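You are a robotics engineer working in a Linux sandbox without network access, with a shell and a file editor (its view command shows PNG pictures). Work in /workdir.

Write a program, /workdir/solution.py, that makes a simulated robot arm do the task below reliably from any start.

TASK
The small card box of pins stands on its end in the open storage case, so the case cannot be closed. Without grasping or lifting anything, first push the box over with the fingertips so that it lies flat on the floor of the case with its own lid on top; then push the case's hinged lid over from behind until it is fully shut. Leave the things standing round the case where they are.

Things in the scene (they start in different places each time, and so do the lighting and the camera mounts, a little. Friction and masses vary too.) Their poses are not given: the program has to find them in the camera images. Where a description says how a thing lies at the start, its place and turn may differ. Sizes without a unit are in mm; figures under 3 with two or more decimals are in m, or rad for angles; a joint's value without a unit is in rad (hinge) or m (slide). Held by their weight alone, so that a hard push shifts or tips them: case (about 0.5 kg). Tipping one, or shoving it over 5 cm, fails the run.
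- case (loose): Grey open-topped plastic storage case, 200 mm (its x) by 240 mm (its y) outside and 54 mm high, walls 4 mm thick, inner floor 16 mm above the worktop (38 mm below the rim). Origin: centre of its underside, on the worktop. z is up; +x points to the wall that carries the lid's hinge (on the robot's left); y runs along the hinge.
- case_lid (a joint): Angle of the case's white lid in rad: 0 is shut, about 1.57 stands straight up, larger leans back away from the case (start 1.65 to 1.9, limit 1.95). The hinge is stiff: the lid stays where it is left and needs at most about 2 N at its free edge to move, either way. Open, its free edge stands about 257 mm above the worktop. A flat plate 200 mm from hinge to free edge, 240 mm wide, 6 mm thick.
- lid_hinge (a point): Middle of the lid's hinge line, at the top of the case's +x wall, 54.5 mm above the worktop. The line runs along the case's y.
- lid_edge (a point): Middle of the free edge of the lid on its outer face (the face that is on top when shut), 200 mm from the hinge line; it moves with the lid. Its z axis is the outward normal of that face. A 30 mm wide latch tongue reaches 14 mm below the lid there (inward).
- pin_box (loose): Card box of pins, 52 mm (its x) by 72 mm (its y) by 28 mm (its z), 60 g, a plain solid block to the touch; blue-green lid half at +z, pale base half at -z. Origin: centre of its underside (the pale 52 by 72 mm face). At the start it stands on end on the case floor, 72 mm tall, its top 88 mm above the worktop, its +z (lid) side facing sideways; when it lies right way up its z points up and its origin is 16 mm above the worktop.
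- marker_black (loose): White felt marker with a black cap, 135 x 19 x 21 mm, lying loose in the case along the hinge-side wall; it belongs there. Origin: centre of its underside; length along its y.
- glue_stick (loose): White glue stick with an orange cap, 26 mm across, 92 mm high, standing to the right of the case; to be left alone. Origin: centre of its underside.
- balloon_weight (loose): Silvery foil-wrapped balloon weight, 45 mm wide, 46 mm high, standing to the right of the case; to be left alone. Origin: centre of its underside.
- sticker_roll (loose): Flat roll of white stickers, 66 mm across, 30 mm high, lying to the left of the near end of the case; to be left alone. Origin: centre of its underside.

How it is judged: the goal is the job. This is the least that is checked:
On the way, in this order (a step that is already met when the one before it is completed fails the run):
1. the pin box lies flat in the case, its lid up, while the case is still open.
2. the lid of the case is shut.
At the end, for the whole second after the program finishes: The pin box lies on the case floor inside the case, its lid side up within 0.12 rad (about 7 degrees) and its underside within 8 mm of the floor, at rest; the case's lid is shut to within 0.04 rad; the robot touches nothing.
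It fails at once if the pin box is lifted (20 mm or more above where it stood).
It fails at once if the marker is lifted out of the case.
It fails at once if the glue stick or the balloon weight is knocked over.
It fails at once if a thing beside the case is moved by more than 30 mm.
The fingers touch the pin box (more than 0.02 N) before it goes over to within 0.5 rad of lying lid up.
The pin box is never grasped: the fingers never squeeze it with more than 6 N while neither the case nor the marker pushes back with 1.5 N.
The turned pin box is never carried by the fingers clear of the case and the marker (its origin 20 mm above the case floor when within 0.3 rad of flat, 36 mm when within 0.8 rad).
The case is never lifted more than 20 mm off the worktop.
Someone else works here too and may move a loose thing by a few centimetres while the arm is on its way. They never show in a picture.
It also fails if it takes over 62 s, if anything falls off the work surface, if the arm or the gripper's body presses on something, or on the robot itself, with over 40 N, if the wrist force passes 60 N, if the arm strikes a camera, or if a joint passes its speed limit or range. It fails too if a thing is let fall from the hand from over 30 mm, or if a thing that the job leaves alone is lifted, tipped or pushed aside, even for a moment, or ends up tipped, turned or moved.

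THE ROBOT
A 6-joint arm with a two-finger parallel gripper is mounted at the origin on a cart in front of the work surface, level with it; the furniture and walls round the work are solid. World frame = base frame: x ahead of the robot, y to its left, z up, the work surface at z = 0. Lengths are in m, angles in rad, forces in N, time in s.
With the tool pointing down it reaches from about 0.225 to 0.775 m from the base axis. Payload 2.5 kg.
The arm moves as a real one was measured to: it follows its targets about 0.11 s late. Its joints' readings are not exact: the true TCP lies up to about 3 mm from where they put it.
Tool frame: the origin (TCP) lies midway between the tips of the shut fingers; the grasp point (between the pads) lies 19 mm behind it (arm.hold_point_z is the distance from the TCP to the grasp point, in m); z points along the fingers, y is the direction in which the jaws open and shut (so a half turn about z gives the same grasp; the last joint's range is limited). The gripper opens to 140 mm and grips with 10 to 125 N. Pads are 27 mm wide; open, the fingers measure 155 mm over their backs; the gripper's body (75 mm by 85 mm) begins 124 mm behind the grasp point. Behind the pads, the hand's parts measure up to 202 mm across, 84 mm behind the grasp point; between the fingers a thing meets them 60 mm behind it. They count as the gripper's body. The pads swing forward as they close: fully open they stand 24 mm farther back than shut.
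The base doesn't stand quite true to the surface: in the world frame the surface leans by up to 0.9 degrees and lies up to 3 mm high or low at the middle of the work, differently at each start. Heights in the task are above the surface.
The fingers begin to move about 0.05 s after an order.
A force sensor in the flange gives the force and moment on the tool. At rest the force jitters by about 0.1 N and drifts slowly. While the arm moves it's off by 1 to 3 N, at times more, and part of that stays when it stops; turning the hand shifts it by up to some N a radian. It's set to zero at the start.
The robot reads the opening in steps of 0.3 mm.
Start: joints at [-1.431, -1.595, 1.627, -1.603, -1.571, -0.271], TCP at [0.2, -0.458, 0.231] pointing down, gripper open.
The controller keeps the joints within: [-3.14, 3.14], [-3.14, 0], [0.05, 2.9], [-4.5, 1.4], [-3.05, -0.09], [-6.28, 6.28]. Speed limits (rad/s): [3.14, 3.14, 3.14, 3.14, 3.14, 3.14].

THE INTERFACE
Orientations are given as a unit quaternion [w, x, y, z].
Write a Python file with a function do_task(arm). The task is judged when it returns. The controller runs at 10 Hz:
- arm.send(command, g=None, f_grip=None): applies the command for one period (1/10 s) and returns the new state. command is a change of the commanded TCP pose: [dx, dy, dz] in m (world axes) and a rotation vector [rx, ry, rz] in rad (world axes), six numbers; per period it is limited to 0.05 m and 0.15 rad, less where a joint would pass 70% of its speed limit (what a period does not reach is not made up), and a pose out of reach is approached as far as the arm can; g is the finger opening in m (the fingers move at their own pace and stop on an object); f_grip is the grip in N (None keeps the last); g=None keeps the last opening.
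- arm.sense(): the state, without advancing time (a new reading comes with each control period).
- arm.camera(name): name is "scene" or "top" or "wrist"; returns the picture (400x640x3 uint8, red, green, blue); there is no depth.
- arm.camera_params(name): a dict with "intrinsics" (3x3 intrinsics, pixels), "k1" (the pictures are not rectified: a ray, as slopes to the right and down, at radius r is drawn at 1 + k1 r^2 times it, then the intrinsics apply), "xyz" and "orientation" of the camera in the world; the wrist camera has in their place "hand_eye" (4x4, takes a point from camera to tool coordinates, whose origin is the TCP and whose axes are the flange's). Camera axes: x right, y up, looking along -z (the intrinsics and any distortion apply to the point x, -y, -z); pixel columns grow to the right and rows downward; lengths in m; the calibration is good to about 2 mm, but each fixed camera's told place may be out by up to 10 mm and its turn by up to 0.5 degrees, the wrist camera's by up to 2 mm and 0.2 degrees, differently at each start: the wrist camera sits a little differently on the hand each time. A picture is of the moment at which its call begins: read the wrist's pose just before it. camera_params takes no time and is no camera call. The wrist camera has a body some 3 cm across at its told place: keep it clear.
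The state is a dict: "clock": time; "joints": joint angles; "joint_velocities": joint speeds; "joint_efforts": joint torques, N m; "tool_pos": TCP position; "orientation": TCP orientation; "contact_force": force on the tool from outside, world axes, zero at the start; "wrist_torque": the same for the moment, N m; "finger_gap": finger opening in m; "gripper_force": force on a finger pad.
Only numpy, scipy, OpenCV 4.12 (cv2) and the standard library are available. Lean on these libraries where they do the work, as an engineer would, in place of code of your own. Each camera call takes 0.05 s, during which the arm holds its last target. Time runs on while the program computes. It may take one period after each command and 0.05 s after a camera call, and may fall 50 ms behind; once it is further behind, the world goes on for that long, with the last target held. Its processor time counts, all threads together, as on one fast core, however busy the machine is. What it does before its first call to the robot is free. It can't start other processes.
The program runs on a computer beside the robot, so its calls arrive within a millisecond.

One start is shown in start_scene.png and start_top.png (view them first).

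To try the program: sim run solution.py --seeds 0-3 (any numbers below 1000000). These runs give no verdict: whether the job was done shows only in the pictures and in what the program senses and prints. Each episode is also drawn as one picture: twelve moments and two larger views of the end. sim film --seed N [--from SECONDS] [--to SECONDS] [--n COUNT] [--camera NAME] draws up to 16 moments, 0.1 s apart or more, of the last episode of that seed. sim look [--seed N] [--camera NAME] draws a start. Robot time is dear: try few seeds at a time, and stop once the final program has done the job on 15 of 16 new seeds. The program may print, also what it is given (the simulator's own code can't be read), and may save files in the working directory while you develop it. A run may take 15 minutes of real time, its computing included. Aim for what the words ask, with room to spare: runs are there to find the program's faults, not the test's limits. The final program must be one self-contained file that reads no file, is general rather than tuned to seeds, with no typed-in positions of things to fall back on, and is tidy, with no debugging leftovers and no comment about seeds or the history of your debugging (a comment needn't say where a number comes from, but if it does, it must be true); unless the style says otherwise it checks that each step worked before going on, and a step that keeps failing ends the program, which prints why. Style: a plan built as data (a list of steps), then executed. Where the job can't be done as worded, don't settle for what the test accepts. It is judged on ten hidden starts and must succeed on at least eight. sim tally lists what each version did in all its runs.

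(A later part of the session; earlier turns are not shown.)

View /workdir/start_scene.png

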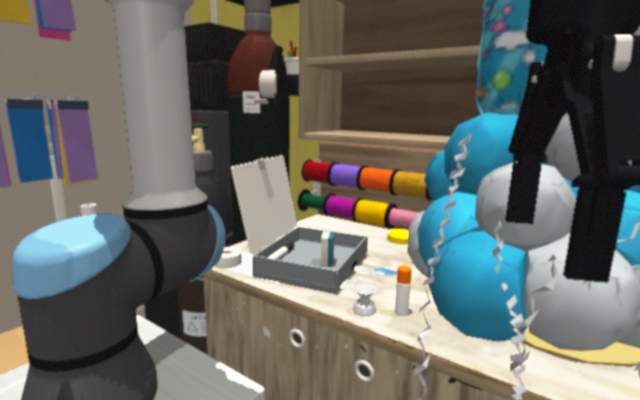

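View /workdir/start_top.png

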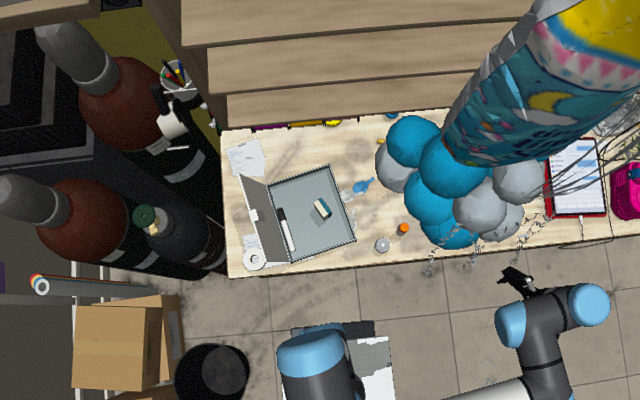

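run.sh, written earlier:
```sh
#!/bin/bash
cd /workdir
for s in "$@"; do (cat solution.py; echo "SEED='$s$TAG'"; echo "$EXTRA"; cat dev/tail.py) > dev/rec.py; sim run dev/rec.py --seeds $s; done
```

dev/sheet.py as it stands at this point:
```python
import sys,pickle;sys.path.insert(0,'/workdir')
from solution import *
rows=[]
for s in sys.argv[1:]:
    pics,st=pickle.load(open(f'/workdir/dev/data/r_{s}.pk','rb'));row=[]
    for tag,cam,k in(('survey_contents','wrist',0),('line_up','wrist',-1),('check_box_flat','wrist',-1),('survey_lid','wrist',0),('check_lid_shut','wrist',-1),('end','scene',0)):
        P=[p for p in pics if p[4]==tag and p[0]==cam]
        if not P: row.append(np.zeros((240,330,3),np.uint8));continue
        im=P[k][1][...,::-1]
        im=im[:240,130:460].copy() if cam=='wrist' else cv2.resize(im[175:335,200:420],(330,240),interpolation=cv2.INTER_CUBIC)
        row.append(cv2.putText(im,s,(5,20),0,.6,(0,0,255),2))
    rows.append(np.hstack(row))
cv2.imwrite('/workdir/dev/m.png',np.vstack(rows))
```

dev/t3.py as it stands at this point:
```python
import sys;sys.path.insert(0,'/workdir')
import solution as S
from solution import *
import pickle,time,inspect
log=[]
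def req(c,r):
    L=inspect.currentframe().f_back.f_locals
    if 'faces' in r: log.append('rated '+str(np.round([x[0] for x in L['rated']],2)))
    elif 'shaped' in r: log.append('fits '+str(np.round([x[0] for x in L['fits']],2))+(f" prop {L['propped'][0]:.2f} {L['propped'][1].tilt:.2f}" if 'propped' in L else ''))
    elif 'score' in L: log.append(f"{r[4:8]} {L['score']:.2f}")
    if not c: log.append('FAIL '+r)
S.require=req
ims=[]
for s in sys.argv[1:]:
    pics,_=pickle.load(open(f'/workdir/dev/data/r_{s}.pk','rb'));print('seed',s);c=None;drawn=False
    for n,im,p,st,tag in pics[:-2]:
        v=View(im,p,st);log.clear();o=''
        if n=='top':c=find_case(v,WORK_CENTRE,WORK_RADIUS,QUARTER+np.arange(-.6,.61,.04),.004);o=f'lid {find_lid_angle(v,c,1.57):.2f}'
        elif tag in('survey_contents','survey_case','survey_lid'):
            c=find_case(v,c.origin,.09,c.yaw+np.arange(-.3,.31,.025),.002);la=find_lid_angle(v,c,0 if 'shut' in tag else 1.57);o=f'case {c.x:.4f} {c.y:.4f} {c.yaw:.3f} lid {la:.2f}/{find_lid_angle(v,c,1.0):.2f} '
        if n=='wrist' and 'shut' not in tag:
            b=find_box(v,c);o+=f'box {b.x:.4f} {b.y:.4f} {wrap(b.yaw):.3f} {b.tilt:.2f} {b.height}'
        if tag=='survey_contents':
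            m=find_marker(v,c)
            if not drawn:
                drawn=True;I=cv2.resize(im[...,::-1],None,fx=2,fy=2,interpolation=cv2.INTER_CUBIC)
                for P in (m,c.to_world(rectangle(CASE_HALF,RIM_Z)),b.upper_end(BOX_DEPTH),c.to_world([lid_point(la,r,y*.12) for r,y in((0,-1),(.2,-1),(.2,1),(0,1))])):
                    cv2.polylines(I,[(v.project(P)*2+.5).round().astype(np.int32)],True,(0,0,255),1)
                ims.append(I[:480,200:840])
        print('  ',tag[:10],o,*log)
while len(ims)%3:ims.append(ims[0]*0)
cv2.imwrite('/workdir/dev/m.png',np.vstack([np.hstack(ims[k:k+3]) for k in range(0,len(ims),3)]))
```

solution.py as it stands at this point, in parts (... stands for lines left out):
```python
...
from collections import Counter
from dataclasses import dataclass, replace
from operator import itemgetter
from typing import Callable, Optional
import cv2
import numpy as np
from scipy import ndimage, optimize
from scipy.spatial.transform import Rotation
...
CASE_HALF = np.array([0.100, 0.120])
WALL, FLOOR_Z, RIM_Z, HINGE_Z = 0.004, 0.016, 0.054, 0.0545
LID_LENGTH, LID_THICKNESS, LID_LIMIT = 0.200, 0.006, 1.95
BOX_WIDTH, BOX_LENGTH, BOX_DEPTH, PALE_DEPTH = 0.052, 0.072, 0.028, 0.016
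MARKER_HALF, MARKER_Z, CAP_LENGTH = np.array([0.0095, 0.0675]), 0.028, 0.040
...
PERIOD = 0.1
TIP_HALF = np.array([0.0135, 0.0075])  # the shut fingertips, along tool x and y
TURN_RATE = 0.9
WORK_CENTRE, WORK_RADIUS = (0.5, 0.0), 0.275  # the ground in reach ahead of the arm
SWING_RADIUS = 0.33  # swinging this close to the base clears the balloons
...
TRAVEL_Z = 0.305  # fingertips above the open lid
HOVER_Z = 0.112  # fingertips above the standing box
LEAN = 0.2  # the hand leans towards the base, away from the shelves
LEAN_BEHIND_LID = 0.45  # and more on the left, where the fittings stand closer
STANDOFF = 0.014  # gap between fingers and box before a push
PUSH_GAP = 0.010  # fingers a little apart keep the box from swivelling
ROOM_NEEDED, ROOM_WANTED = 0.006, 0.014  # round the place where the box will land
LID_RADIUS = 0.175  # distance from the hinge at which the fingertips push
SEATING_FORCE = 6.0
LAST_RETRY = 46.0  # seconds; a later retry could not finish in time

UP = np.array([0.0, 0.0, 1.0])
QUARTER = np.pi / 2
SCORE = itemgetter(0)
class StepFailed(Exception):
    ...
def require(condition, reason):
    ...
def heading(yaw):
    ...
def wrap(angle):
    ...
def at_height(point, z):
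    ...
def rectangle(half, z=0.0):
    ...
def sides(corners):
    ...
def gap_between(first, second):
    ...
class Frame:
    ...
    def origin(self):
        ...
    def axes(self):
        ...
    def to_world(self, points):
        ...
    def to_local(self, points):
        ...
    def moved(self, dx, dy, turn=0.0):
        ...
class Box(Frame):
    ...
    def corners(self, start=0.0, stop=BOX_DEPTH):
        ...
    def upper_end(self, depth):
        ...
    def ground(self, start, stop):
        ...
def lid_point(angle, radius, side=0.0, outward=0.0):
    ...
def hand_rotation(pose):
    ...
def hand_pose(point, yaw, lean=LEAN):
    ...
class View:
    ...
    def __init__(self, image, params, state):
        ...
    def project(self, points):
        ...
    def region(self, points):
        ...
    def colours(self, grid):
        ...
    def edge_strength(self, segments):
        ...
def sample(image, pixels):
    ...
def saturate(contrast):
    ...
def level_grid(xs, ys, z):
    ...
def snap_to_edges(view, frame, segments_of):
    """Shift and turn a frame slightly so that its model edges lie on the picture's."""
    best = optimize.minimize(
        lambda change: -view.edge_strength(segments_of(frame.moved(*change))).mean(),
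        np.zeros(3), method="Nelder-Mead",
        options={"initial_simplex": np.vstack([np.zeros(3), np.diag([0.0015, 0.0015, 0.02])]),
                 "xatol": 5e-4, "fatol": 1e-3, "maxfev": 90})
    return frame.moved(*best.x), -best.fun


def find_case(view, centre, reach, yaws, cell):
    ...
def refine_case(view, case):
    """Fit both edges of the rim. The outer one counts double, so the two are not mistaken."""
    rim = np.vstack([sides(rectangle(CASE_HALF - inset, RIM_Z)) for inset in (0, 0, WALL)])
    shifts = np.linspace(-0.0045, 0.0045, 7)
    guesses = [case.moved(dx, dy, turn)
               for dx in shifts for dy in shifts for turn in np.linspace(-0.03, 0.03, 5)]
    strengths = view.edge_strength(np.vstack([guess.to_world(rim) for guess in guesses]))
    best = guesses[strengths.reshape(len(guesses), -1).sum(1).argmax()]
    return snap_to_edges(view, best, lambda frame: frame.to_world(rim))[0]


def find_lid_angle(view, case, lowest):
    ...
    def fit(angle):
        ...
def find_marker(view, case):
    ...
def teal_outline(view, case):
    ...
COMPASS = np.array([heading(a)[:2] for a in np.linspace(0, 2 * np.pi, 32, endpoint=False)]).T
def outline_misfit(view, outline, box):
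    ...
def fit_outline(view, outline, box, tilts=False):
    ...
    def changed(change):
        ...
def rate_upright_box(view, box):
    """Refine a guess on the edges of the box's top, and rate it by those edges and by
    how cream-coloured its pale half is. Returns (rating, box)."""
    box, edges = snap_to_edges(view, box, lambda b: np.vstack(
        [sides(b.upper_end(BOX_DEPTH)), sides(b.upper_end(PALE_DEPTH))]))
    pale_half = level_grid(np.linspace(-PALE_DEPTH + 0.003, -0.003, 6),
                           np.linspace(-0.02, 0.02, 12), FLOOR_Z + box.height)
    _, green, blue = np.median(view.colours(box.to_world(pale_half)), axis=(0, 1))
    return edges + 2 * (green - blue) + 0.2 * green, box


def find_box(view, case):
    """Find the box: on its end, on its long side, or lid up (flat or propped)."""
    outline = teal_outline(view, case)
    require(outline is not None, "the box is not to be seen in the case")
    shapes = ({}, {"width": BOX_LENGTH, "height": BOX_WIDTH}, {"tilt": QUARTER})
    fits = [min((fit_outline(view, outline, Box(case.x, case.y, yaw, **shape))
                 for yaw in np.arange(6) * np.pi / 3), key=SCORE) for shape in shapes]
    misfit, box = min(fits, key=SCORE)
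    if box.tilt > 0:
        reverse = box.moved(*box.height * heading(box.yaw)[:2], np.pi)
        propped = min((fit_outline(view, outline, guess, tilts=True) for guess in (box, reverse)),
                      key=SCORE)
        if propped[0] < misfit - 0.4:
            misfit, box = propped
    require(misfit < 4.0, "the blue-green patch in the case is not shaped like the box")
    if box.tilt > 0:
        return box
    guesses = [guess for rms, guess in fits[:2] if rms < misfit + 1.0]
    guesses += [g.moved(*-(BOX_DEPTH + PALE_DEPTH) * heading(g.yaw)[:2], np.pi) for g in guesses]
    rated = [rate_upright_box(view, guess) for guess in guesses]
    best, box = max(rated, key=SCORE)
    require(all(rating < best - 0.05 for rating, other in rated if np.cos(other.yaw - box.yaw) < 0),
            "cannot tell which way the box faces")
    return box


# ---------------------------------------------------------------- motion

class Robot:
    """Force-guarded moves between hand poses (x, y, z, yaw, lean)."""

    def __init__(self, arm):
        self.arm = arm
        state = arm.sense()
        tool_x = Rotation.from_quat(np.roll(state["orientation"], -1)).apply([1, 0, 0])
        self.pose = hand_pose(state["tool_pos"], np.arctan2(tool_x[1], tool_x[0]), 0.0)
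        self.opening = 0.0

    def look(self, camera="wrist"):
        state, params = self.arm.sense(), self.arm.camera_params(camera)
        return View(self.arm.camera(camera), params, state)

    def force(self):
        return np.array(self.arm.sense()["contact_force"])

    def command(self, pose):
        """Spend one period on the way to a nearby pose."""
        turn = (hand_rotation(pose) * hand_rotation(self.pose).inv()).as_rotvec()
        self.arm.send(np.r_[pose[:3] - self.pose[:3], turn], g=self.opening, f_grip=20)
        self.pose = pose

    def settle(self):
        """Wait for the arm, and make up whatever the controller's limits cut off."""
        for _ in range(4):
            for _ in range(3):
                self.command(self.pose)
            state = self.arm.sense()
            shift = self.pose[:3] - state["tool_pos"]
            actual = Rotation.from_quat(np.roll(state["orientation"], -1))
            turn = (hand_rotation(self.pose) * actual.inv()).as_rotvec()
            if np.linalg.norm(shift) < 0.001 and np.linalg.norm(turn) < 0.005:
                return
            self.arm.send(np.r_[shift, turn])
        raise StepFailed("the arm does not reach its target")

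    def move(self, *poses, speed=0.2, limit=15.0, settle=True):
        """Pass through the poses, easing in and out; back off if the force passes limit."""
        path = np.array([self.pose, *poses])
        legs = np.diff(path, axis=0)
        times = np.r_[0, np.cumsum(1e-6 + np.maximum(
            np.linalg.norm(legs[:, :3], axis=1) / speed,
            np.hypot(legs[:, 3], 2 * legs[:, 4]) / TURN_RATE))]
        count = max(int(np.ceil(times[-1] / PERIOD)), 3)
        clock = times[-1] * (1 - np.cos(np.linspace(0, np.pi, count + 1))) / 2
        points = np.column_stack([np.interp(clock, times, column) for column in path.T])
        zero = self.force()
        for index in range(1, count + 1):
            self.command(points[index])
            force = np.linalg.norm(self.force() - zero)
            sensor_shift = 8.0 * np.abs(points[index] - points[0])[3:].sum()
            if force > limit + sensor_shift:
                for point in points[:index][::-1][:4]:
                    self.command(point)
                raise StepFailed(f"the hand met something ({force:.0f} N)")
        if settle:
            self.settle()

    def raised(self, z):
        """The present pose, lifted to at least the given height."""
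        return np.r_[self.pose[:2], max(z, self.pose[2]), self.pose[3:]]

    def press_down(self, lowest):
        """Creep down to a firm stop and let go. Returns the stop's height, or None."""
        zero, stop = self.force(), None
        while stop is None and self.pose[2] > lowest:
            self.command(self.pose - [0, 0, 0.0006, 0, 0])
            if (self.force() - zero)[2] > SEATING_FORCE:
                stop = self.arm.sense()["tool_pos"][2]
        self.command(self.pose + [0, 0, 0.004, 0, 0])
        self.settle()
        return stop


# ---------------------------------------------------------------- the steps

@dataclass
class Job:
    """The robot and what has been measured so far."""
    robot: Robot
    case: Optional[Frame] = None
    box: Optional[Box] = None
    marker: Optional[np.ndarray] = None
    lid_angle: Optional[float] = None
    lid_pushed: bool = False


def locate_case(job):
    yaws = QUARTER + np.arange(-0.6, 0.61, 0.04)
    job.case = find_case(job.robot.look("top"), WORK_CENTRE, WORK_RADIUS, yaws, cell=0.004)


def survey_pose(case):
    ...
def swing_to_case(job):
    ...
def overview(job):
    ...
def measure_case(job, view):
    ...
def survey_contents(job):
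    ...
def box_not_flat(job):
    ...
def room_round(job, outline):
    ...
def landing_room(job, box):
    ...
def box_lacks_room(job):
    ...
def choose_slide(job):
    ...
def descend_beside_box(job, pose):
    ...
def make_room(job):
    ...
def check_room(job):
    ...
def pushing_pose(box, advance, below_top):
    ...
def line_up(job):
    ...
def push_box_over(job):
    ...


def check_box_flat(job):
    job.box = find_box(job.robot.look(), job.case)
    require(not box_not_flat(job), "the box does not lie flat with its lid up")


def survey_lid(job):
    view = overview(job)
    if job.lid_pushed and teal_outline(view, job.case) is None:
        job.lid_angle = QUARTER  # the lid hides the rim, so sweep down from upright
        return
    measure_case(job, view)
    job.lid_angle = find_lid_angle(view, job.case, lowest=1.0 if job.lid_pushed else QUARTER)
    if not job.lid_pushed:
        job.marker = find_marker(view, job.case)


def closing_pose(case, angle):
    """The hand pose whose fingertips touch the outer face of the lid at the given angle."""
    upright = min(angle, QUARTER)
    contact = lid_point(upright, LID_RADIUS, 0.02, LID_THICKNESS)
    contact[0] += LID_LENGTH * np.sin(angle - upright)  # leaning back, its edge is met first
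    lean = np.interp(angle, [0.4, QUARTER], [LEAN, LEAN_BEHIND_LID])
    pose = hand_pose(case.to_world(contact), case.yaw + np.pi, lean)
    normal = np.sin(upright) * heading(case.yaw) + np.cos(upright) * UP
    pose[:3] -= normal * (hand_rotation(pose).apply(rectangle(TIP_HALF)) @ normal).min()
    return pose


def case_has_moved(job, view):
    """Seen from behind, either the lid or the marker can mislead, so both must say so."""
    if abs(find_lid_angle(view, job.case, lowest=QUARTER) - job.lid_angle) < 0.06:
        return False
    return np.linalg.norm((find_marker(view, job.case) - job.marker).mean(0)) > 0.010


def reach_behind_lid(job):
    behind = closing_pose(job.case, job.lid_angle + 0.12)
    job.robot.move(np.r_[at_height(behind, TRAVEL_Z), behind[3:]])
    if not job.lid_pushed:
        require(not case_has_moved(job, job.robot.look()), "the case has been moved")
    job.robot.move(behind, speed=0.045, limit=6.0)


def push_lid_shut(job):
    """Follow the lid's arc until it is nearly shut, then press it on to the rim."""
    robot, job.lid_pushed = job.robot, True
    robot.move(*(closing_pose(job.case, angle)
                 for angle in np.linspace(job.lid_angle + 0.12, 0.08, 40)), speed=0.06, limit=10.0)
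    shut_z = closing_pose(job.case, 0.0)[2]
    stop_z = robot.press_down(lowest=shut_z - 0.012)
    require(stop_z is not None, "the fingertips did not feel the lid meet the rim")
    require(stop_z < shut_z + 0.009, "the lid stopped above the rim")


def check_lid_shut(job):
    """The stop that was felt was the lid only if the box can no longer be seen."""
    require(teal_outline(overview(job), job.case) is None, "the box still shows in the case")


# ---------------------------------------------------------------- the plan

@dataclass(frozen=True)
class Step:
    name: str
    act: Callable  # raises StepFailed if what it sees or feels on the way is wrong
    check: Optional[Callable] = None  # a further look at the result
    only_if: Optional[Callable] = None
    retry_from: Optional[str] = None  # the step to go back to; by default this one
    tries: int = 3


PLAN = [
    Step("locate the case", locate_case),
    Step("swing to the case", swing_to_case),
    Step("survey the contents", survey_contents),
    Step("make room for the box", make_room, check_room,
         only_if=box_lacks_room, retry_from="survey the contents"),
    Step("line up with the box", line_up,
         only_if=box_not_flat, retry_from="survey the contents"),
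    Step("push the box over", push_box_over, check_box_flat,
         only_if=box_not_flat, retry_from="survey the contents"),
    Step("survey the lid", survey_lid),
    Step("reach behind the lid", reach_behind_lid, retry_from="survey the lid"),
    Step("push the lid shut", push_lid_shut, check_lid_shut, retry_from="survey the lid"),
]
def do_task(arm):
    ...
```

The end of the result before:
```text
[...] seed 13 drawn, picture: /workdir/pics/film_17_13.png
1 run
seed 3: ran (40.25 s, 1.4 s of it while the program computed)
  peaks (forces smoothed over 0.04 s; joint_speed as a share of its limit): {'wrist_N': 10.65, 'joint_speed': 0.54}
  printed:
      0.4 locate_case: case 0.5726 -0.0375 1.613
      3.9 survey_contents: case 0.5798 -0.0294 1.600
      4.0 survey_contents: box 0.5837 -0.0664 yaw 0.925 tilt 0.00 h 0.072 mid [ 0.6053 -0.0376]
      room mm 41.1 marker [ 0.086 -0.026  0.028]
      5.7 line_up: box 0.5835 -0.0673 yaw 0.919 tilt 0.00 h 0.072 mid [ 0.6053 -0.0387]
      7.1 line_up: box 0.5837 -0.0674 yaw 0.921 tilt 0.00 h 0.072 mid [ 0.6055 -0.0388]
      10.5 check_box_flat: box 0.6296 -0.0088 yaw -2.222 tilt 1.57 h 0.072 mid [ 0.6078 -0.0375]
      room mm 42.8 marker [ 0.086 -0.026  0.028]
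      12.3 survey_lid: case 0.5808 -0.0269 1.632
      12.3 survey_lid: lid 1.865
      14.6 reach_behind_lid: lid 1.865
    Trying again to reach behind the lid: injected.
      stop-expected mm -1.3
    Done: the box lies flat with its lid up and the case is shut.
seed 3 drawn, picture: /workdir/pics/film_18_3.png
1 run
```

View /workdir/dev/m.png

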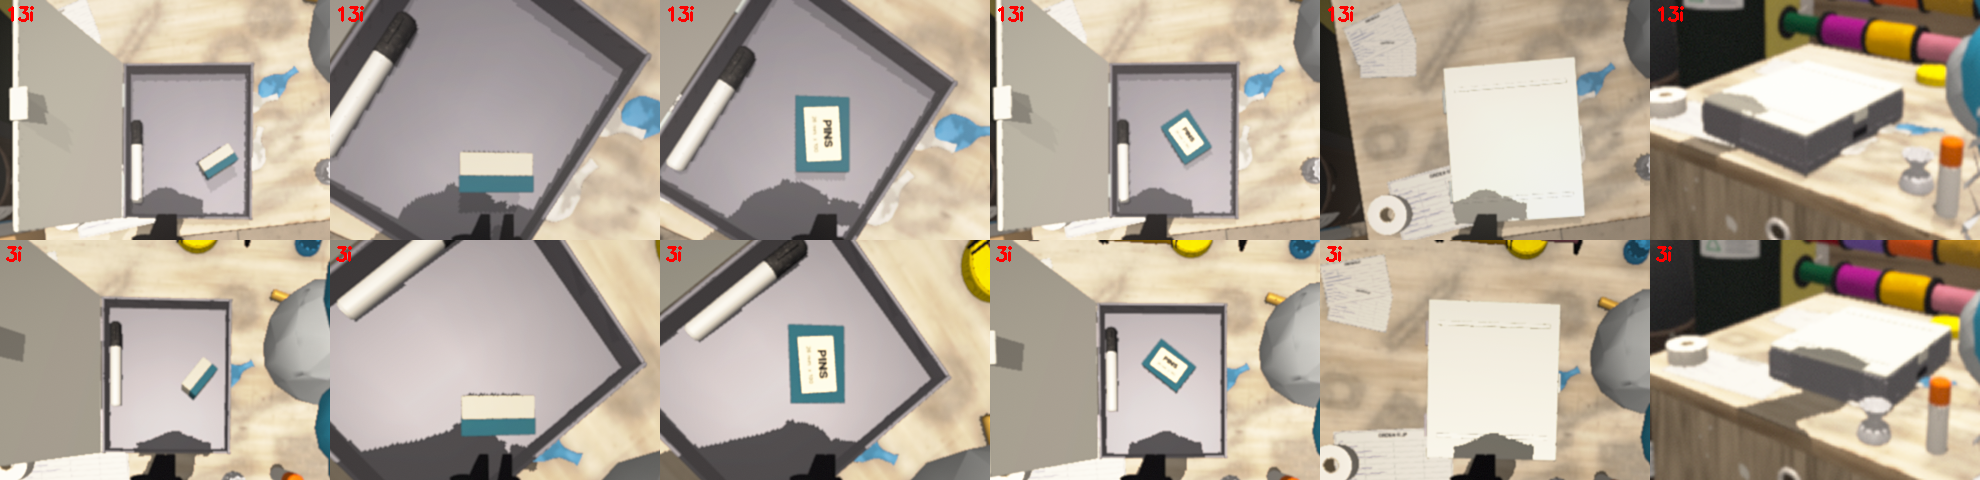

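```bash
cd /workdir; python3 - <<'E'
s=open('solution.py').read()
def rep(a,b):
    global s
    assert a in s,a
    s=s.replace(a,b)
a=s.index('def survey_lid');b=s.index('def push_lid_shut')
s=s[:a]+'''def survey_lid(job):
    view = overview(job)
    if job.lid_pushed and teal_outline(view, job.case) is None:
        job.lid_angle = QUARTER  # the lid hides the rim, so sweep down from upright
        return
    before = job.case
    measure_case(job, view)
    job.lid_confirmed = (job.lid_angle is not None
                         and np.linalg.norm(job.case.origin - before.origin) < 0.01)
    job.lid_angle = find_lid_angle(view, job.case, lowest=1.0 if job.lid_pushed else QUARTER)


def closing_pose(case, angle):
    """The hand pose whose fingertips touch the outer face of the lid at the given angle.

    They creep towards the hinge as it shuts, so that their friction holds the case down.
    They push in the middle, except that a distant lid is pushed nearer to the robot to
    keep the hand off the fittings behind it."""
    upright = min(angle, QUARTER)
    radius = np.interp(angle, [0.6, QUARTER, 1.8], [0.160, 0.177, 0.180])
    side = np.interp(np.linalg.norm(case.to_world([CASE_HALF[0], 0, 0])), [0.62, 0.68], [0, 0.035])
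    contact = lid_point(upright, radius, side, LID_THICKNESS)
    contact[0] += LID_LENGTH * np.sin(angle - upright)  # leaning back, its edge is met first
    lean = np.interp(angle, [0.4, QUARTER], [LEAN, LEAN_BEHIND_LID])
    pose = hand_pose(case.to_world(contact), case.yaw + np.pi, lean)
    normal = np.sin(upright) * heading(case.yaw) + np.cos(upright) * UP
    pose[:3] -= normal * (hand_rotation(pose).apply(rectangle(TIP_HALF)) @ normal).min()
    return pose


def reach_behind_lid(job):
    robot, behind = job.robot, closing_pose(job.case, job.lid_angle + LID_STANDOFF)
    robot.move(np.r_[at_height(behind, TRAVEL_Z), behind[3:]])
    if not (job.lid_pushed or job.lid_confirmed):
        seen = find_lid_angle(robot.look(), job.case, lowest=QUARTER)
        require(abs(seen - job.lid_angle) < 0.06, "the lid does not seem to be where it was")
    robot.move(behind, speed=0.045, limit=6.0)


'''+s[b:]
rep('LID_RADIUS = 0.175  # distance from the hinge at which the fingertips push','LID_STANDOFF = 0.12  # angle behind the lid at which the fingertips come down')
rep('''    robot.move(*(closing_pose(job.case, angle)
                 for angle in np.linspace(job.lid_angle + 0.12, 0.08, 40)), speed=0.06, limit=10.0)''','''    angles = np.linspace(job.lid_angle + LID_STANDOFF, 0.085, 40)
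    robot.move(*(closing_pose(job.case, angle) for angle in angles), speed=0.06, limit=10.0)''')
rep('''    lid_pushed: bool = False
''','''    lid_confirmed: bool = False  # two surveys of the lid in a row agree on where the case is
    lid_pushed: bool = False
''')
rep('np.linspace(-0.0045, 0.0045, 7)','np.linspace(-0.006, 0.006, 9)');rep('np.linspace(-0.03, 0.03, 5)','np.linspace(-0.048, 0.048, 9)')
rep('''    best = guesses[strengths.reshape(len(guesses), -1).sum(1).argmax()]
    return snap_to_edges(view, best, lambda frame: frame.to_world(rim))[0]
''','''    best = strengths.reshape(len(guesses), -1).sum(1).argsort()[-5:]
    return max((snap_to_edges(view, guesses[i], lambda frame: frame.to_world(rim)) for i in best),
               key=SCORE)[1]
''')
rep('return frame.moved(*best.x), -best.fun','return -best.fun, frame.moved(*best.x)')
rep('''lie on the picture's."""''','''lie on the picture's.
    Returns (edge strength, frame)."""''')
rep('box, edges = snap_to_edges','edges, box = snap_to_edges')
open('solution.py','w').write(s)
E
python3 dev/t3.py 13i 3i 24 35 2>&1| grep -e seed -e survey -e Error | cut -c1-70
cat > dev/shift.py <<'E'
import sys;sys.path.insert(0,'/workdir')
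import solution as S
from solution import *
import pickle
S.require=lambda *a:None
for s in sys.argv[1:]:
    pics,_=pickle.load(open(f'/workdir/dev/data/r_{s}.pk','rb'));V={p[4]:View(*p[1:4]) for p in pics}
    c=find_case(V['locate_case'],WORK_CENTRE,WORK_RADIUS,QUARTER+np.arange(-.6,.61,.04),.004)
    c=find_case(V['survey_lid'],c.origin,.09,c.yaw+np.arange(-.3,.31,.025),.002);v=V['check_lid_shut']
    R=sides(rectangle(CASE_HALF,.0605));G=[c.moved(x,y,t) for x in np.arange(-.016,.017,.002) for y in np.arange(-.04,.011,.002) for t in np.arange(-.15,.151,.015)]
    sc=np.concatenate([v.edge_strength(np.vstack([g.to_world(R) for g in G[k:k+2000]])).reshape(-1,4).sum(1) for k in range(0,len(G),2000)])
    e,d=snap_to_edges(v,G[sc.argmax()],lambda f:f.to_world(R));print(s,'case shift mm',(c.to_local(d.origin)[:2]*1e3).round(),'turn',round(d.yaw-c.yaw,3),round(e,2))
E
dev/run.sh 13 6 28| grep -v -e line_up -e locate -e '1 run' -e drawn -e room; python3 dev/shift.py 13i 5 11 35 13 6 28; python3 dev/sheet.py 13 6 28
```

View /workdir/dev/m.png

```text
seed 13i
   survey_con case 0.5135 0.0198 1.443 lid 1.85/1.85 box 0.4867 -0.015
   survey_con case 0.5136 0.0193 1.442 lid 1.85/1.85 box 0.4867 -0.015
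   survey_lid case 0.5135 0.0188 1.444 lid 1.85/1.85 box 0.4869 -0.015
   survey_lid case 0.5164 0.0209 1.407 lid 1.87/1.21 box 0.4868 -0.015
ValueError: matmul: Input operand 0 does not have enough dimensions (h
seed 13: ran (29.92 s, 1.42 s of it while the program computed)
  peaks (forces smoothed over 0.04 s; joint_speed as a share of its limit): {'wrist_N': 9.04, 'joint_speed': 0.51}
  printed:
      3.9 survey_contents: case 0.5139 0.0198 1.445
      4.0 survey_contents: box 0.4867 -0.0153 yaw 0.453 tilt 0.00 h 0.072 mid [5.19e-01 4.00e-04]
      10.5 check_box_flat: box 0.4866 -0.0156 yaw 0.435 tilt 1.57 h 0.072 mid [ 5.193e-01 -5.000e-04]
      12.3 survey_lid: case 0.5138 0.0193 1.445
      12.3 survey_lid: lid 1.847
      14.6 reach_behind_lid: lid 1.853
      stop-expected mm 1.3
    Done: the box lies flat with its lid up and the case is shut.
seed 6: ran (30.58 s, 1.48 s of it while the program computed)
  peaks (forces smoothed over 0.04 s; joint_speed as a share of its limit): {'wrist_N': 8.4, 'joint_speed': 0.5}
  printed:
      4.3 survey_contents: case 0.5778 0.0690 1.503
      4.4 survey_contents: box 0.5685 0.0500 yaw 1.179 tilt 0.00 h 0.072 mid [0.5822 0.0832]
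      11.1 check_box_flat: box 0.5983 0.1142 yaw -1.987 tilt 1.57 h 0.072 mid [0.5837 0.0813]
      13.2 survey_lid: case 0.5775 0.0692 1.507
      13.2 survey_lid: lid 1.859
      15.4 reach_behind_lid: lid 1.859
      stop-expected mm 3.1
    Done: the box lies flat with its lid up and the case is shut.
seed 28: ran (32.97 s, 1.37 s of it while the program computed)
  peaks (forces smoothed over 0.04 s; joint_speed as a share of its limit): {'wrist_N': 8.15, 'joint_speed': 0.47}
  printed:
      4.7 survey_contents: case 0.6138 0.1281 1.327
      4.8 survey_contents: box 0.6107 0.0889 yaw 2.218 tilt 0.00 h 0.072 mid [0.5891 0.1176]
      12.9 check_box_flat: box 0.5647 0.1466 yaw -0.915 tilt 1.57 h 0.072 mid [0.5866 0.1181]
      16.4 survey_lid: case 0.6139 0.1283 1.331
      16.4 survey_lid: lid 1.685
      18.6 reach_behind_lid: lid 1.673
      stop-expected mm 4.2
    Done: the box lies flat with its lid up and the case is shut.
13i case shift mm [-12.   3.] turn 0.071 0.61
Traceback (most recent call last):
  File "/workdir/dev/shift.py", line 9, in <module>
    c=find_case(V['survey_lid'],c.origin,.09,c.yaw+np.arange(-.3,.31,.025),.002);v=V['check_lid_shut']
                ~^^^^^^^^^^^^^^
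KeyError: 'survey_lid'
```

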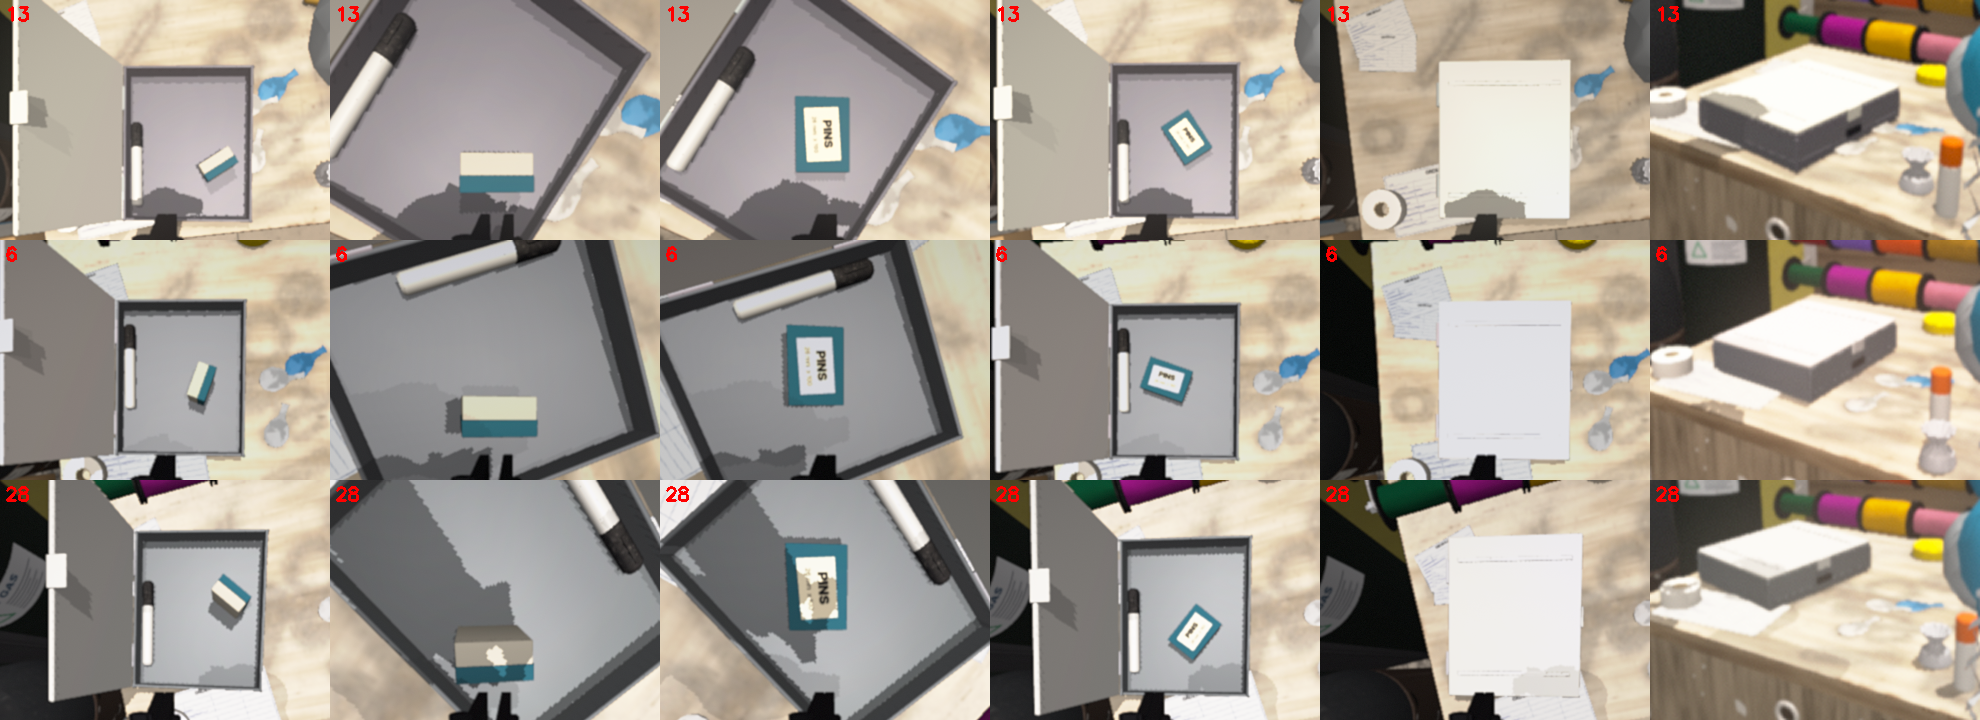

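```bash
cd /workdir; python3 dev/t3.py 13i 2>&1 | tail -5; sed -i "s/and 'shut' not in tag:/and 'shut' not in tag and 'behind' not in tag:/" dev/t3.py; python3 dev/t3.py 13i 2>&1 | tail -2; python3 dev/shift.py 11 35 13 6 28; python3 -m pyflakes solution.py 2>&1 | head; sed -n '/-- motion/,$p' solution.py
```

```text
                   ~~~~~~~~~~~~~~^^^^^^^^^^^^^^^^^^^^^^^^^^^^^^^^
  File "/workdir/solution.py", line 326, in outline_misfit
    seen = (outline @ COMPASS).max(0) + 1.0
            ~~~~~~~~^~~~~~~~~
ValueError: matmul: Input operand 0 does not have enough dimensions (has 0, gufunc core with signature (n?,k),(k,m?)->(n?,m?) requires 1)
   reach_behi 
   check_lid_ 
11 case shift mm [ 1. -1.] turn 0.007 0.6
35 case shift mm [-3.  0.] turn 0.013 0.55
13 case shift mm [-0. -0.] turn -0.002 0.61
6 case shift mm [1. 1.] turn -0.011 0.5
28 case shift mm [ 1. -0.] turn -0.002 0.39
# ---------------------------------------------------------------- motion

class Robot:
    """Force-guarded moves between hand poses (x, y, z, yaw, lean)."""

    def __init__(self, arm):
        self.arm = arm
        state = arm.sense()
        tool_x = Rotation.from_quat(np.roll(state["orientation"], -1)).apply([1, 0, 0])
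        self.pose = hand_pose(state["tool_pos"], np.arctan2(tool_x[1], tool_x[0]), 0.0)
        self.opening = 0.0

    def look(self, camera="wrist"):
        state, params = self.arm.sense(), self.arm.camera_params(camera)
        return View(self.arm.camera(camera), params, state)

    def force(self):
        return np.array(self.arm.sense()["contact_force"])

    def command(self, pose):
        """Spend one period on the way to a nearby pose."""
        turn = (hand_rotation(pose) * hand_rotation(self.pose).inv()).as_rotvec()
        self.arm.send(np.r_[pose[:3] - self.pose[:3], turn], g=self.opening, f_grip=20)
        self.pose = pose

    def settle(self):
        """Wait for the arm, and make up whatever the controller's limits cut off."""
        for _ in range(4):
            for _ in range(3):
                self.command(self.pose)
            state = self.arm.sense()
            shift = self.pose[:3] - state["tool_pos"]
            actual = Rotation.from_quat(np.roll(state["orientation"], -1))
            turn = (hand_rotation(self.pose) * actual.inv()).as_rotvec()
            if np.linalg.norm(shift) < 0.001 and np.linalg.norm(turn) < 0.005:
                return
            self.arm.send(np.r_[shift, turn])
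        raise StepFailed("the arm does not reach its target")

    def move(self, *poses, speed=0.2, limit=15.0, settle=True):
        """Pass through the poses, easing in and out; back off if the force passes limit."""
        path = np.array([self.pose, *poses])
        legs = np.diff(path, axis=0)
        times = np.r_[0, np.cumsum(1e-6 + np.maximum(
            np.linalg.norm(legs[:, :3], axis=1) / speed,
            np.hypot(legs[:, 3], 2 * legs[:, 4]) / TURN_RATE))]
        count = max(int(np.ceil(times[-1] / PERIOD)), 3)
        clock = times[-1] * (1 - np.cos(np.linspace(0, np.pi, count + 1))) / 2
        points = np.column_stack([np.interp(clock, times, column) for column in path.T])
        zero = self.force()
        for index in range(1, count + 1):
            self.command(points[index])
            force = np.linalg.norm(self.force() - zero)
            sensor_shift = 8.0 * np.abs(points[index] - points[0])[3:].sum()
            if force > limit + sensor_shift:
                for point in points[:index][::-1][:4]:
                    self.command(point)
                raise StepFailed(f"the hand met something ({force:.0f} N)")
        if settle:
            self.settle()

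    def raised(self, z):
        """The present pose, lifted to at least the given height."""
        return np.r_[self.pose[:2], max(z, self.pose[2]), self.pose[3:]]

    def press_down(self, lowest):
        """Creep down to a firm stop and let go. Returns the stop's height, or None."""
        zero, stop = self.force(), None
        while stop is None and self.pose[2] > lowest:
            self.command(self.pose - [0, 0, 0.0006, 0, 0])
            if (self.force() - zero)[2] > SEATING_FORCE:
                stop = self.arm.sense()["tool_pos"][2]
        self.command(self.pose + [0, 0, 0.004, 0, 0])
        self.settle()
        return stop


# ---------------------------------------------------------------- the steps

@dataclass
class Job:
    """The robot and what has been measured so far."""
    robot: Robot
    case: Optional[Frame] = None
    box: Optional[Box] = None
    marker: Optional[np.ndarray] = None
    lid_angle: Optional[float] = None
    lid_confirmed: bool = False  # two surveys of the lid in a row agree on where the case is
    lid_pushed: bool = False


def locate_case(job):
    yaws = QUARTER + np.arange(-0.6, 0.61, 0.04)
    job.case = find_case(job.robot.look("top"), WORK_CENTRE, WORK_RADIUS, yaws, cell=0.004)


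def survey_pose(case):
    """From here the wrist camera sees the whole case beyond the fingertips."""
    return hand_pose(case.to_world([0.0, 0.11, TRAVEL_Z]), case.yaw - QUARTER)


def swing_to_case(job):
    start, goal = job.robot.pose, survey_pose(job.case)
    first, last = (np.arctan2(pose[1], pose[0]) for pose in (start, goal))
    arc = []
    for share in np.linspace(0.25, 0.8, 6):
        point = SWING_RADIUS * heading(first + share * (last - first)) + TRAVEL_Z * UP
        arc.append(hand_pose(point, start[3] + share * (goal[3] - start[3]), 0.0))
    job.robot.move(*arc, goal)


def overview(job):
    """Go to the survey pose and take a picture."""
    robot, goal = job.robot, survey_pose(job.case)
    robot.opening = 0.0
    if np.abs(robot.pose - goal).max() > 0.01:
        beside_lid = job.case.to_local(robot.pose[:3])[0] > CASE_HALF[0] or job.lid_pushed
        robot.move(robot.raised(TRAVEL_Z if beside_lid else HOVER_Z), goal)
    return robot.look()


def measure_case(job, view):
    yaws = job.case.yaw + np.arange(-0.3, 0.31, 0.025)
    job.case = find_case(view, job.case.origin, 0.09, yaws, cell=0.002)


def survey_contents(job):
    view = overview(job)
    measure_case(job, view)
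    job.box = find_box(view, job.case)
    job.marker = find_marker(view, job.case)


def box_not_flat(job):
    """A fallen box that seems tilted is believed only if it has something to lean on."""
    box = job.box
    underside = box.corners()[0, [0, 0, 1, 1], [0, 1, 1, 0]]
    return box.tilt == 0 or (box.tilt < QUARTER - 0.1 and room_round(job, underside) < 0.004)


def room_round(job, outline):
    """Distance from an outline on the case floor to the nearest wall or to the marker."""
    to_walls = CASE_HALF - WALL - np.abs(job.case.to_local(outline)[:, :2])
    return min(to_walls.min(), gap_between(outline, job.marker))


def landing_room(job, box):
    return room_round(job, box.ground(box.height / 4, box.height))


def box_lacks_room(job):
    return job.box.tilt == 0 and landing_room(job, job.box) < ROOM_NEEDED


def choose_slide(job):
    """The shortest slide, backwards or sideways, that leaves the box room to fall.
    Returns the fingertips' starting frame and the distance that the box has to go."""
    box, reach = job.box, STANDOFF + TIP_HALF[0]
    starts = [Frame(*box.to_world([x, y, 0])[:2], box.yaw + turn) for x, y, turn in (
        (reach, 0, np.pi),
        (-BOX_DEPTH / 2, -box.width / 2 - reach, QUARTER),
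        (-BOX_DEPTH / 2, box.width / 2 + reach, -QUARTER))]
    starts = [s for s in starts if room_round(job, s.to_world(rectangle(TIP_HALF))) > 0.004]
    for distance in np.arange(0.004, 0.07, 0.002):
        for start in starts:
            slid = box.moved(*distance * heading(start.yaw)[:2])
            if (landing_room(job, slid) > ROOM_WANTED
                    and room_round(job, slid.ground(-BOX_DEPTH, 0)) > 0.004):
                return start, distance
    raise StepFailed("there is no room for the box to fall and no way to make some")


def descend_beside_box(job, pose):
    """Bring the fingertips down to pose, making sure that the box has not been moved."""
    for z, speed, limit in ((HOVER_Z, 0.2, 15.0), (pose[2], 0.05, 6.0)):
        job.robot.move(np.r_[at_height(pose, z), pose[3:]], speed=speed, limit=limit)
        before, job.box = job.box, find_box(job.robot.look(), job.case)
        shift = np.linalg.norm(job.box.corners() - before.corners(), axis=-1).max()
        require(shift < 0.009, f"the box is {1000 * shift:.0f} mm from where it was")


def make_room(job):
    """Slide the upright box by pushing at its foot."""
    robot = job.robot
    start, distance = choose_slide(job)
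    low, travel = FLOOR_Z + 0.012, STANDOFF + distance
    beside, pushed, backed_off, above = (
        hand_pose(start.to_world([x, 0, z]), start.yaw, lean=0.0)
        for x, z in ((0, low), (travel, low), (travel - 0.01, low), (travel - 0.01, HOVER_Z)))
    descend_beside_box(job, beside)
    robot.move(pushed, speed=0.025, limit=6.0)
    robot.move(backed_off, above, speed=0.1)


def check_room(job):
    job.box = find_box(job.robot.look(), job.case)
    require(not box_lacks_room(job), "the box still has no room to fall")


def pushing_pose(box, advance, below_top):
    """The fingertips' leading side, advanced from where the upright box's lid face is."""
    point = [advance - BOX_DEPTH - TIP_HALF[0], 0, FLOOR_Z + box.height - below_top]
    return hand_pose(box.to_world(point), box.yaw)


def line_up(job):
    require(job.box.tilt == 0, "the box is propped on something")
    job.robot.opening = PUSH_GAP
    descend_beside_box(job, pushing_pose(job.box, -STANDOFF, 0.017))


def push_box_over(job):
    """Push high on the lid face, rising as that face does so that the box tips, not slides."""
    robot = job.robot
    stroke = np.array([pushing_pose(job.box, *point) for point in (
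        (-0.005, 0.017), (0.008, 0.009), (0.020, 0.006), (0.036, 0.006))])
    stroke[:, 3] = robot.pose[3] + wrap(stroke[:, 3] - robot.pose[3])
    robot.move(*stroke, speed=0.025, limit=8.0)
    robot.opening = 0.0
    robot.move(np.r_[at_height(stroke[0], HOVER_Z), stroke[0, 3:]], speed=0.1)


def check_box_flat(job):
    job.box = find_box(job.robot.look(), job.case)
    require(not box_not_flat(job), "the box does not lie flat with its lid up")


def survey_lid(job):
    view = overview(job)
    if job.lid_pushed and teal_outline(view, job.case) is None:
        job.lid_angle = QUARTER  # the lid hides the rim, so sweep down from upright
        return
    before = job.case
    measure_case(job, view)
    job.lid_confirmed = (job.lid_angle is not None
                         and np.linalg.norm(job.case.origin - before.origin) < 0.01)
    job.lid_angle = find_lid_angle(view, job.case, lowest=1.0 if job.lid_pushed else QUARTER)


def closing_pose(case, angle):
    """The hand pose whose fingertips touch the outer face of the lid at the given angle.

    They creep towards the hinge as it shuts, so that their friction holds the case down.
    They push in the middle, except that a distant lid is pushed nearer to the robot to
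    keep the hand off the fittings behind it."""
    upright = min(angle, QUARTER)
    radius = np.interp(angle, [0.6, QUARTER, 1.8], [0.160, 0.177, 0.180])
    side = np.interp(np.linalg.norm(case.to_world([CASE_HALF[0], 0, 0])), [0.62, 0.68], [0, 0.035])
    contact = lid_point(upright, radius, side, LID_THICKNESS)
    contact[0] += LID_LENGTH * np.sin(angle - upright)  # leaning back, its edge is met first
    lean = np.interp(angle, [0.4, QUARTER], [LEAN, LEAN_BEHIND_LID])
    pose = hand_pose(case.to_world(contact), case.yaw + np.pi, lean)
    normal = np.sin(upright) * heading(case.yaw) + np.cos(upright) * UP
    pose[:3] -= normal * (hand_rotation(pose).apply(rectangle(TIP_HALF)) @ normal).min()
    return pose


def reach_behind_lid(job):
    robot, behind = job.robot, closing_pose(job.case, job.lid_angle + LID_STANDOFF)
    robot.move(np.r_[at_height(behind, TRAVEL_Z), behind[3:]])
    if not (job.lid_pushed or job.lid_confirmed):
        seen = find_lid_angle(robot.look(), job.case, lowest=QUARTER)
        require(abs(seen - job.lid_angle) < 0.06, "the lid does not seem to be where it was")
    robot.move(behind, speed=0.045, limit=6.0)


def push_lid_shut(job):
    """Follow the lid's arc until it is nearly shut, then press it on to the rim."""
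    robot, job.lid_pushed = job.robot, True
    angles = np.linspace(job.lid_angle + LID_STANDOFF, 0.085, 40)
    robot.move(*(closing_pose(job.case, angle) for angle in angles), speed=0.06, limit=10.0)
    shut_z = closing_pose(job.case, 0.0)[2]
    stop_z = robot.press_down(lowest=shut_z - 0.012)
    require(stop_z is not None, "the fingertips did not feel the lid meet the rim")
    require(stop_z < shut_z + 0.009, "the lid stopped above the rim")


def check_lid_shut(job):
    """The stop that was felt was the lid only if the box can no longer be seen."""
    require(teal_outline(overview(job), job.case) is None, "the box still shows in the case")


# ---------------------------------------------------------------- the plan

@dataclass(frozen=True)
class Step:
    name: str
    act: Callable  # raises StepFailed if what it sees or feels on the way is wrong
    check: Optional[Callable] = None  # a further look at the result
    only_if: Optional[Callable] = None
    retry_from: Optional[str] = None  # the step to go back to; by default this one
    tries: int = 3


PLAN = [
    Step("locate the case", locate_case),
    Step("swing to the case", swing_to_case),
    Step("survey the contents", survey_contents),
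    Step("make room for the box", make_room, check_room,
         only_if=box_lacks_room, retry_from="survey the contents"),
    Step("line up with the box", line_up,
         only_if=box_not_flat, retry_from="survey the contents"),
    Step("push the box over", push_box_over, check_box_flat,
         only_if=box_not_flat, retry_from="survey the contents"),
    Step("survey the lid", survey_lid),
    Step("reach behind the lid", reach_behind_lid, retry_from="survey the lid"),
    Step("push the lid shut", push_lid_shut, check_lid_shut, retry_from="survey the lid"),
]


def do_task(arm):
    job = Job(Robot(arm))
    names = [step.name for step in PLAN]
    failures = Counter()
    index = 0
    while index < len(PLAN):
        step = PLAN[index]
        try:
            if step.only_if is None or step.only_if(job):
                step.act(job)
                if step.check:
                    step.check(job)
            index += 1
        except StepFailed as reason:
            failures[step.name] += 1
            if failures[step.name] == step.tries or arm.sense()["clock"] > LAST_RETRY:
                print(f"Stopped: could not {step.name}: {reason}.")
                return
            print(f"Trying again to {step.name}: {reason}.")
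            index = names.index(step.retry_from or step.name)
    print("Done: the box lies flat with its lid up and the case is shut.")
```

```bash
cd /workdir; python3 - <<'E'
s=open('solution.py').read()
s=s.replace(', limit=15.0, settle=True)',', limit=15.0)').replace('''        if settle:
            self.settle()
''','''        self.settle()
''').replace('require(shift < 0.009','require(shift < 0.010')
open('solution.py','w').write(s)
E
sim run solution.py --seeds 1000-1007 | tee dev/final1.txt
```

```text
seed 1000: ran (31.98 s, 1.28 s of it while the program computed)
  peaks (forces smoothed over 0.04 s; joint_speed as a share of its limit): {'wrist_N': 11.5, 'joint_speed': 0.49}
  printed:
    Done: the box lies flat with its lid up and the case is shut.
seed 1001: ran (30.05 s, 1.25 s of it while the program computed)
  peaks (forces smoothed over 0.04 s; joint_speed as a share of its limit): {'wrist_N': 11.27, 'joint_speed': 0.52}
  printed:
    Done: the box lies flat with its lid up and the case is shut.
seed 1002: ran (28.7 s, 1.3 s of it while the program computed)
  peaks (forces smoothed over 0.04 s; joint_speed as a share of its limit): {'wrist_N': 9.33, 'joint_speed': 0.51}
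  printed:
    Done: the box lies flat with its lid up and the case is shut.
seed 1003: ran (30.88 s, 1.28 s of it while the program computed)
  peaks (forces smoothed over 0.04 s; joint_speed as a share of its limit): {'wrist_N': 10.7, 'joint_speed': 0.53}
  printed:
    Done: the box lies flat with its lid up and the case is shut.
seed 1004: ran (30.82 s, 1.23 s of it while the program computed)
  peaks (forces smoothed over 0.04 s; joint_speed as a share of its limit): {'wrist_N': 10.4, 'joint_speed': 0.49}
  printed:
    Done: the box lies flat with its lid up and the case is shut.
seed 1005: ran (30.51 s, 1.21 s of it while the program computed)
  peaks (forces smoothed over 0.04 s; joint_speed as a share of its limit): {'wrist_N': 8.69, 'joint_speed': 0.5}
  printed:
    Done: the box lies flat with its lid up and the case is shut.
seed 1006: ran (30.04 s, 1.24 s of it while the program computed)
  peaks (forces smoothed over 0.04 s; joint_speed as a share of its limit): {'wrist_N': 7.84, 'joint_speed': 0.51}
  printed:
    Done: the box lies flat with its lid up and the case is shut.
seed 1007: ran (29.52 s, 1.23 s of it while the program computed)
  peaks (forces smoothed over 0.04 s; joint_speed as a share of its limit): {'wrist_N': 9.69, 'joint_speed': 0.52}
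  printed:
    Done: the box lies flat with its lid up and the case is shut.
seed 1000 drawn, picture: /workdir/pics/film_29_1000.png
seed 1001 drawn, picture: /workdir/pics/film_29_1001.png
seed 1002 drawn, picture: /workdir/pics/film_29_1002.png
seed 1003 drawn, picture: /workdir/pics/film_29_1003.png
seed 1004 drawn, picture: /workdir/pics/film_29_1004.png
seed 1005 drawn, picture: /workdir/pics/film_29_1005.png
seed 1006 drawn, picture: /workdir/pics/film_29_1006.png
seed 1007 drawn, picture: /workdir/pics/film_29_1007.png
8 run
```

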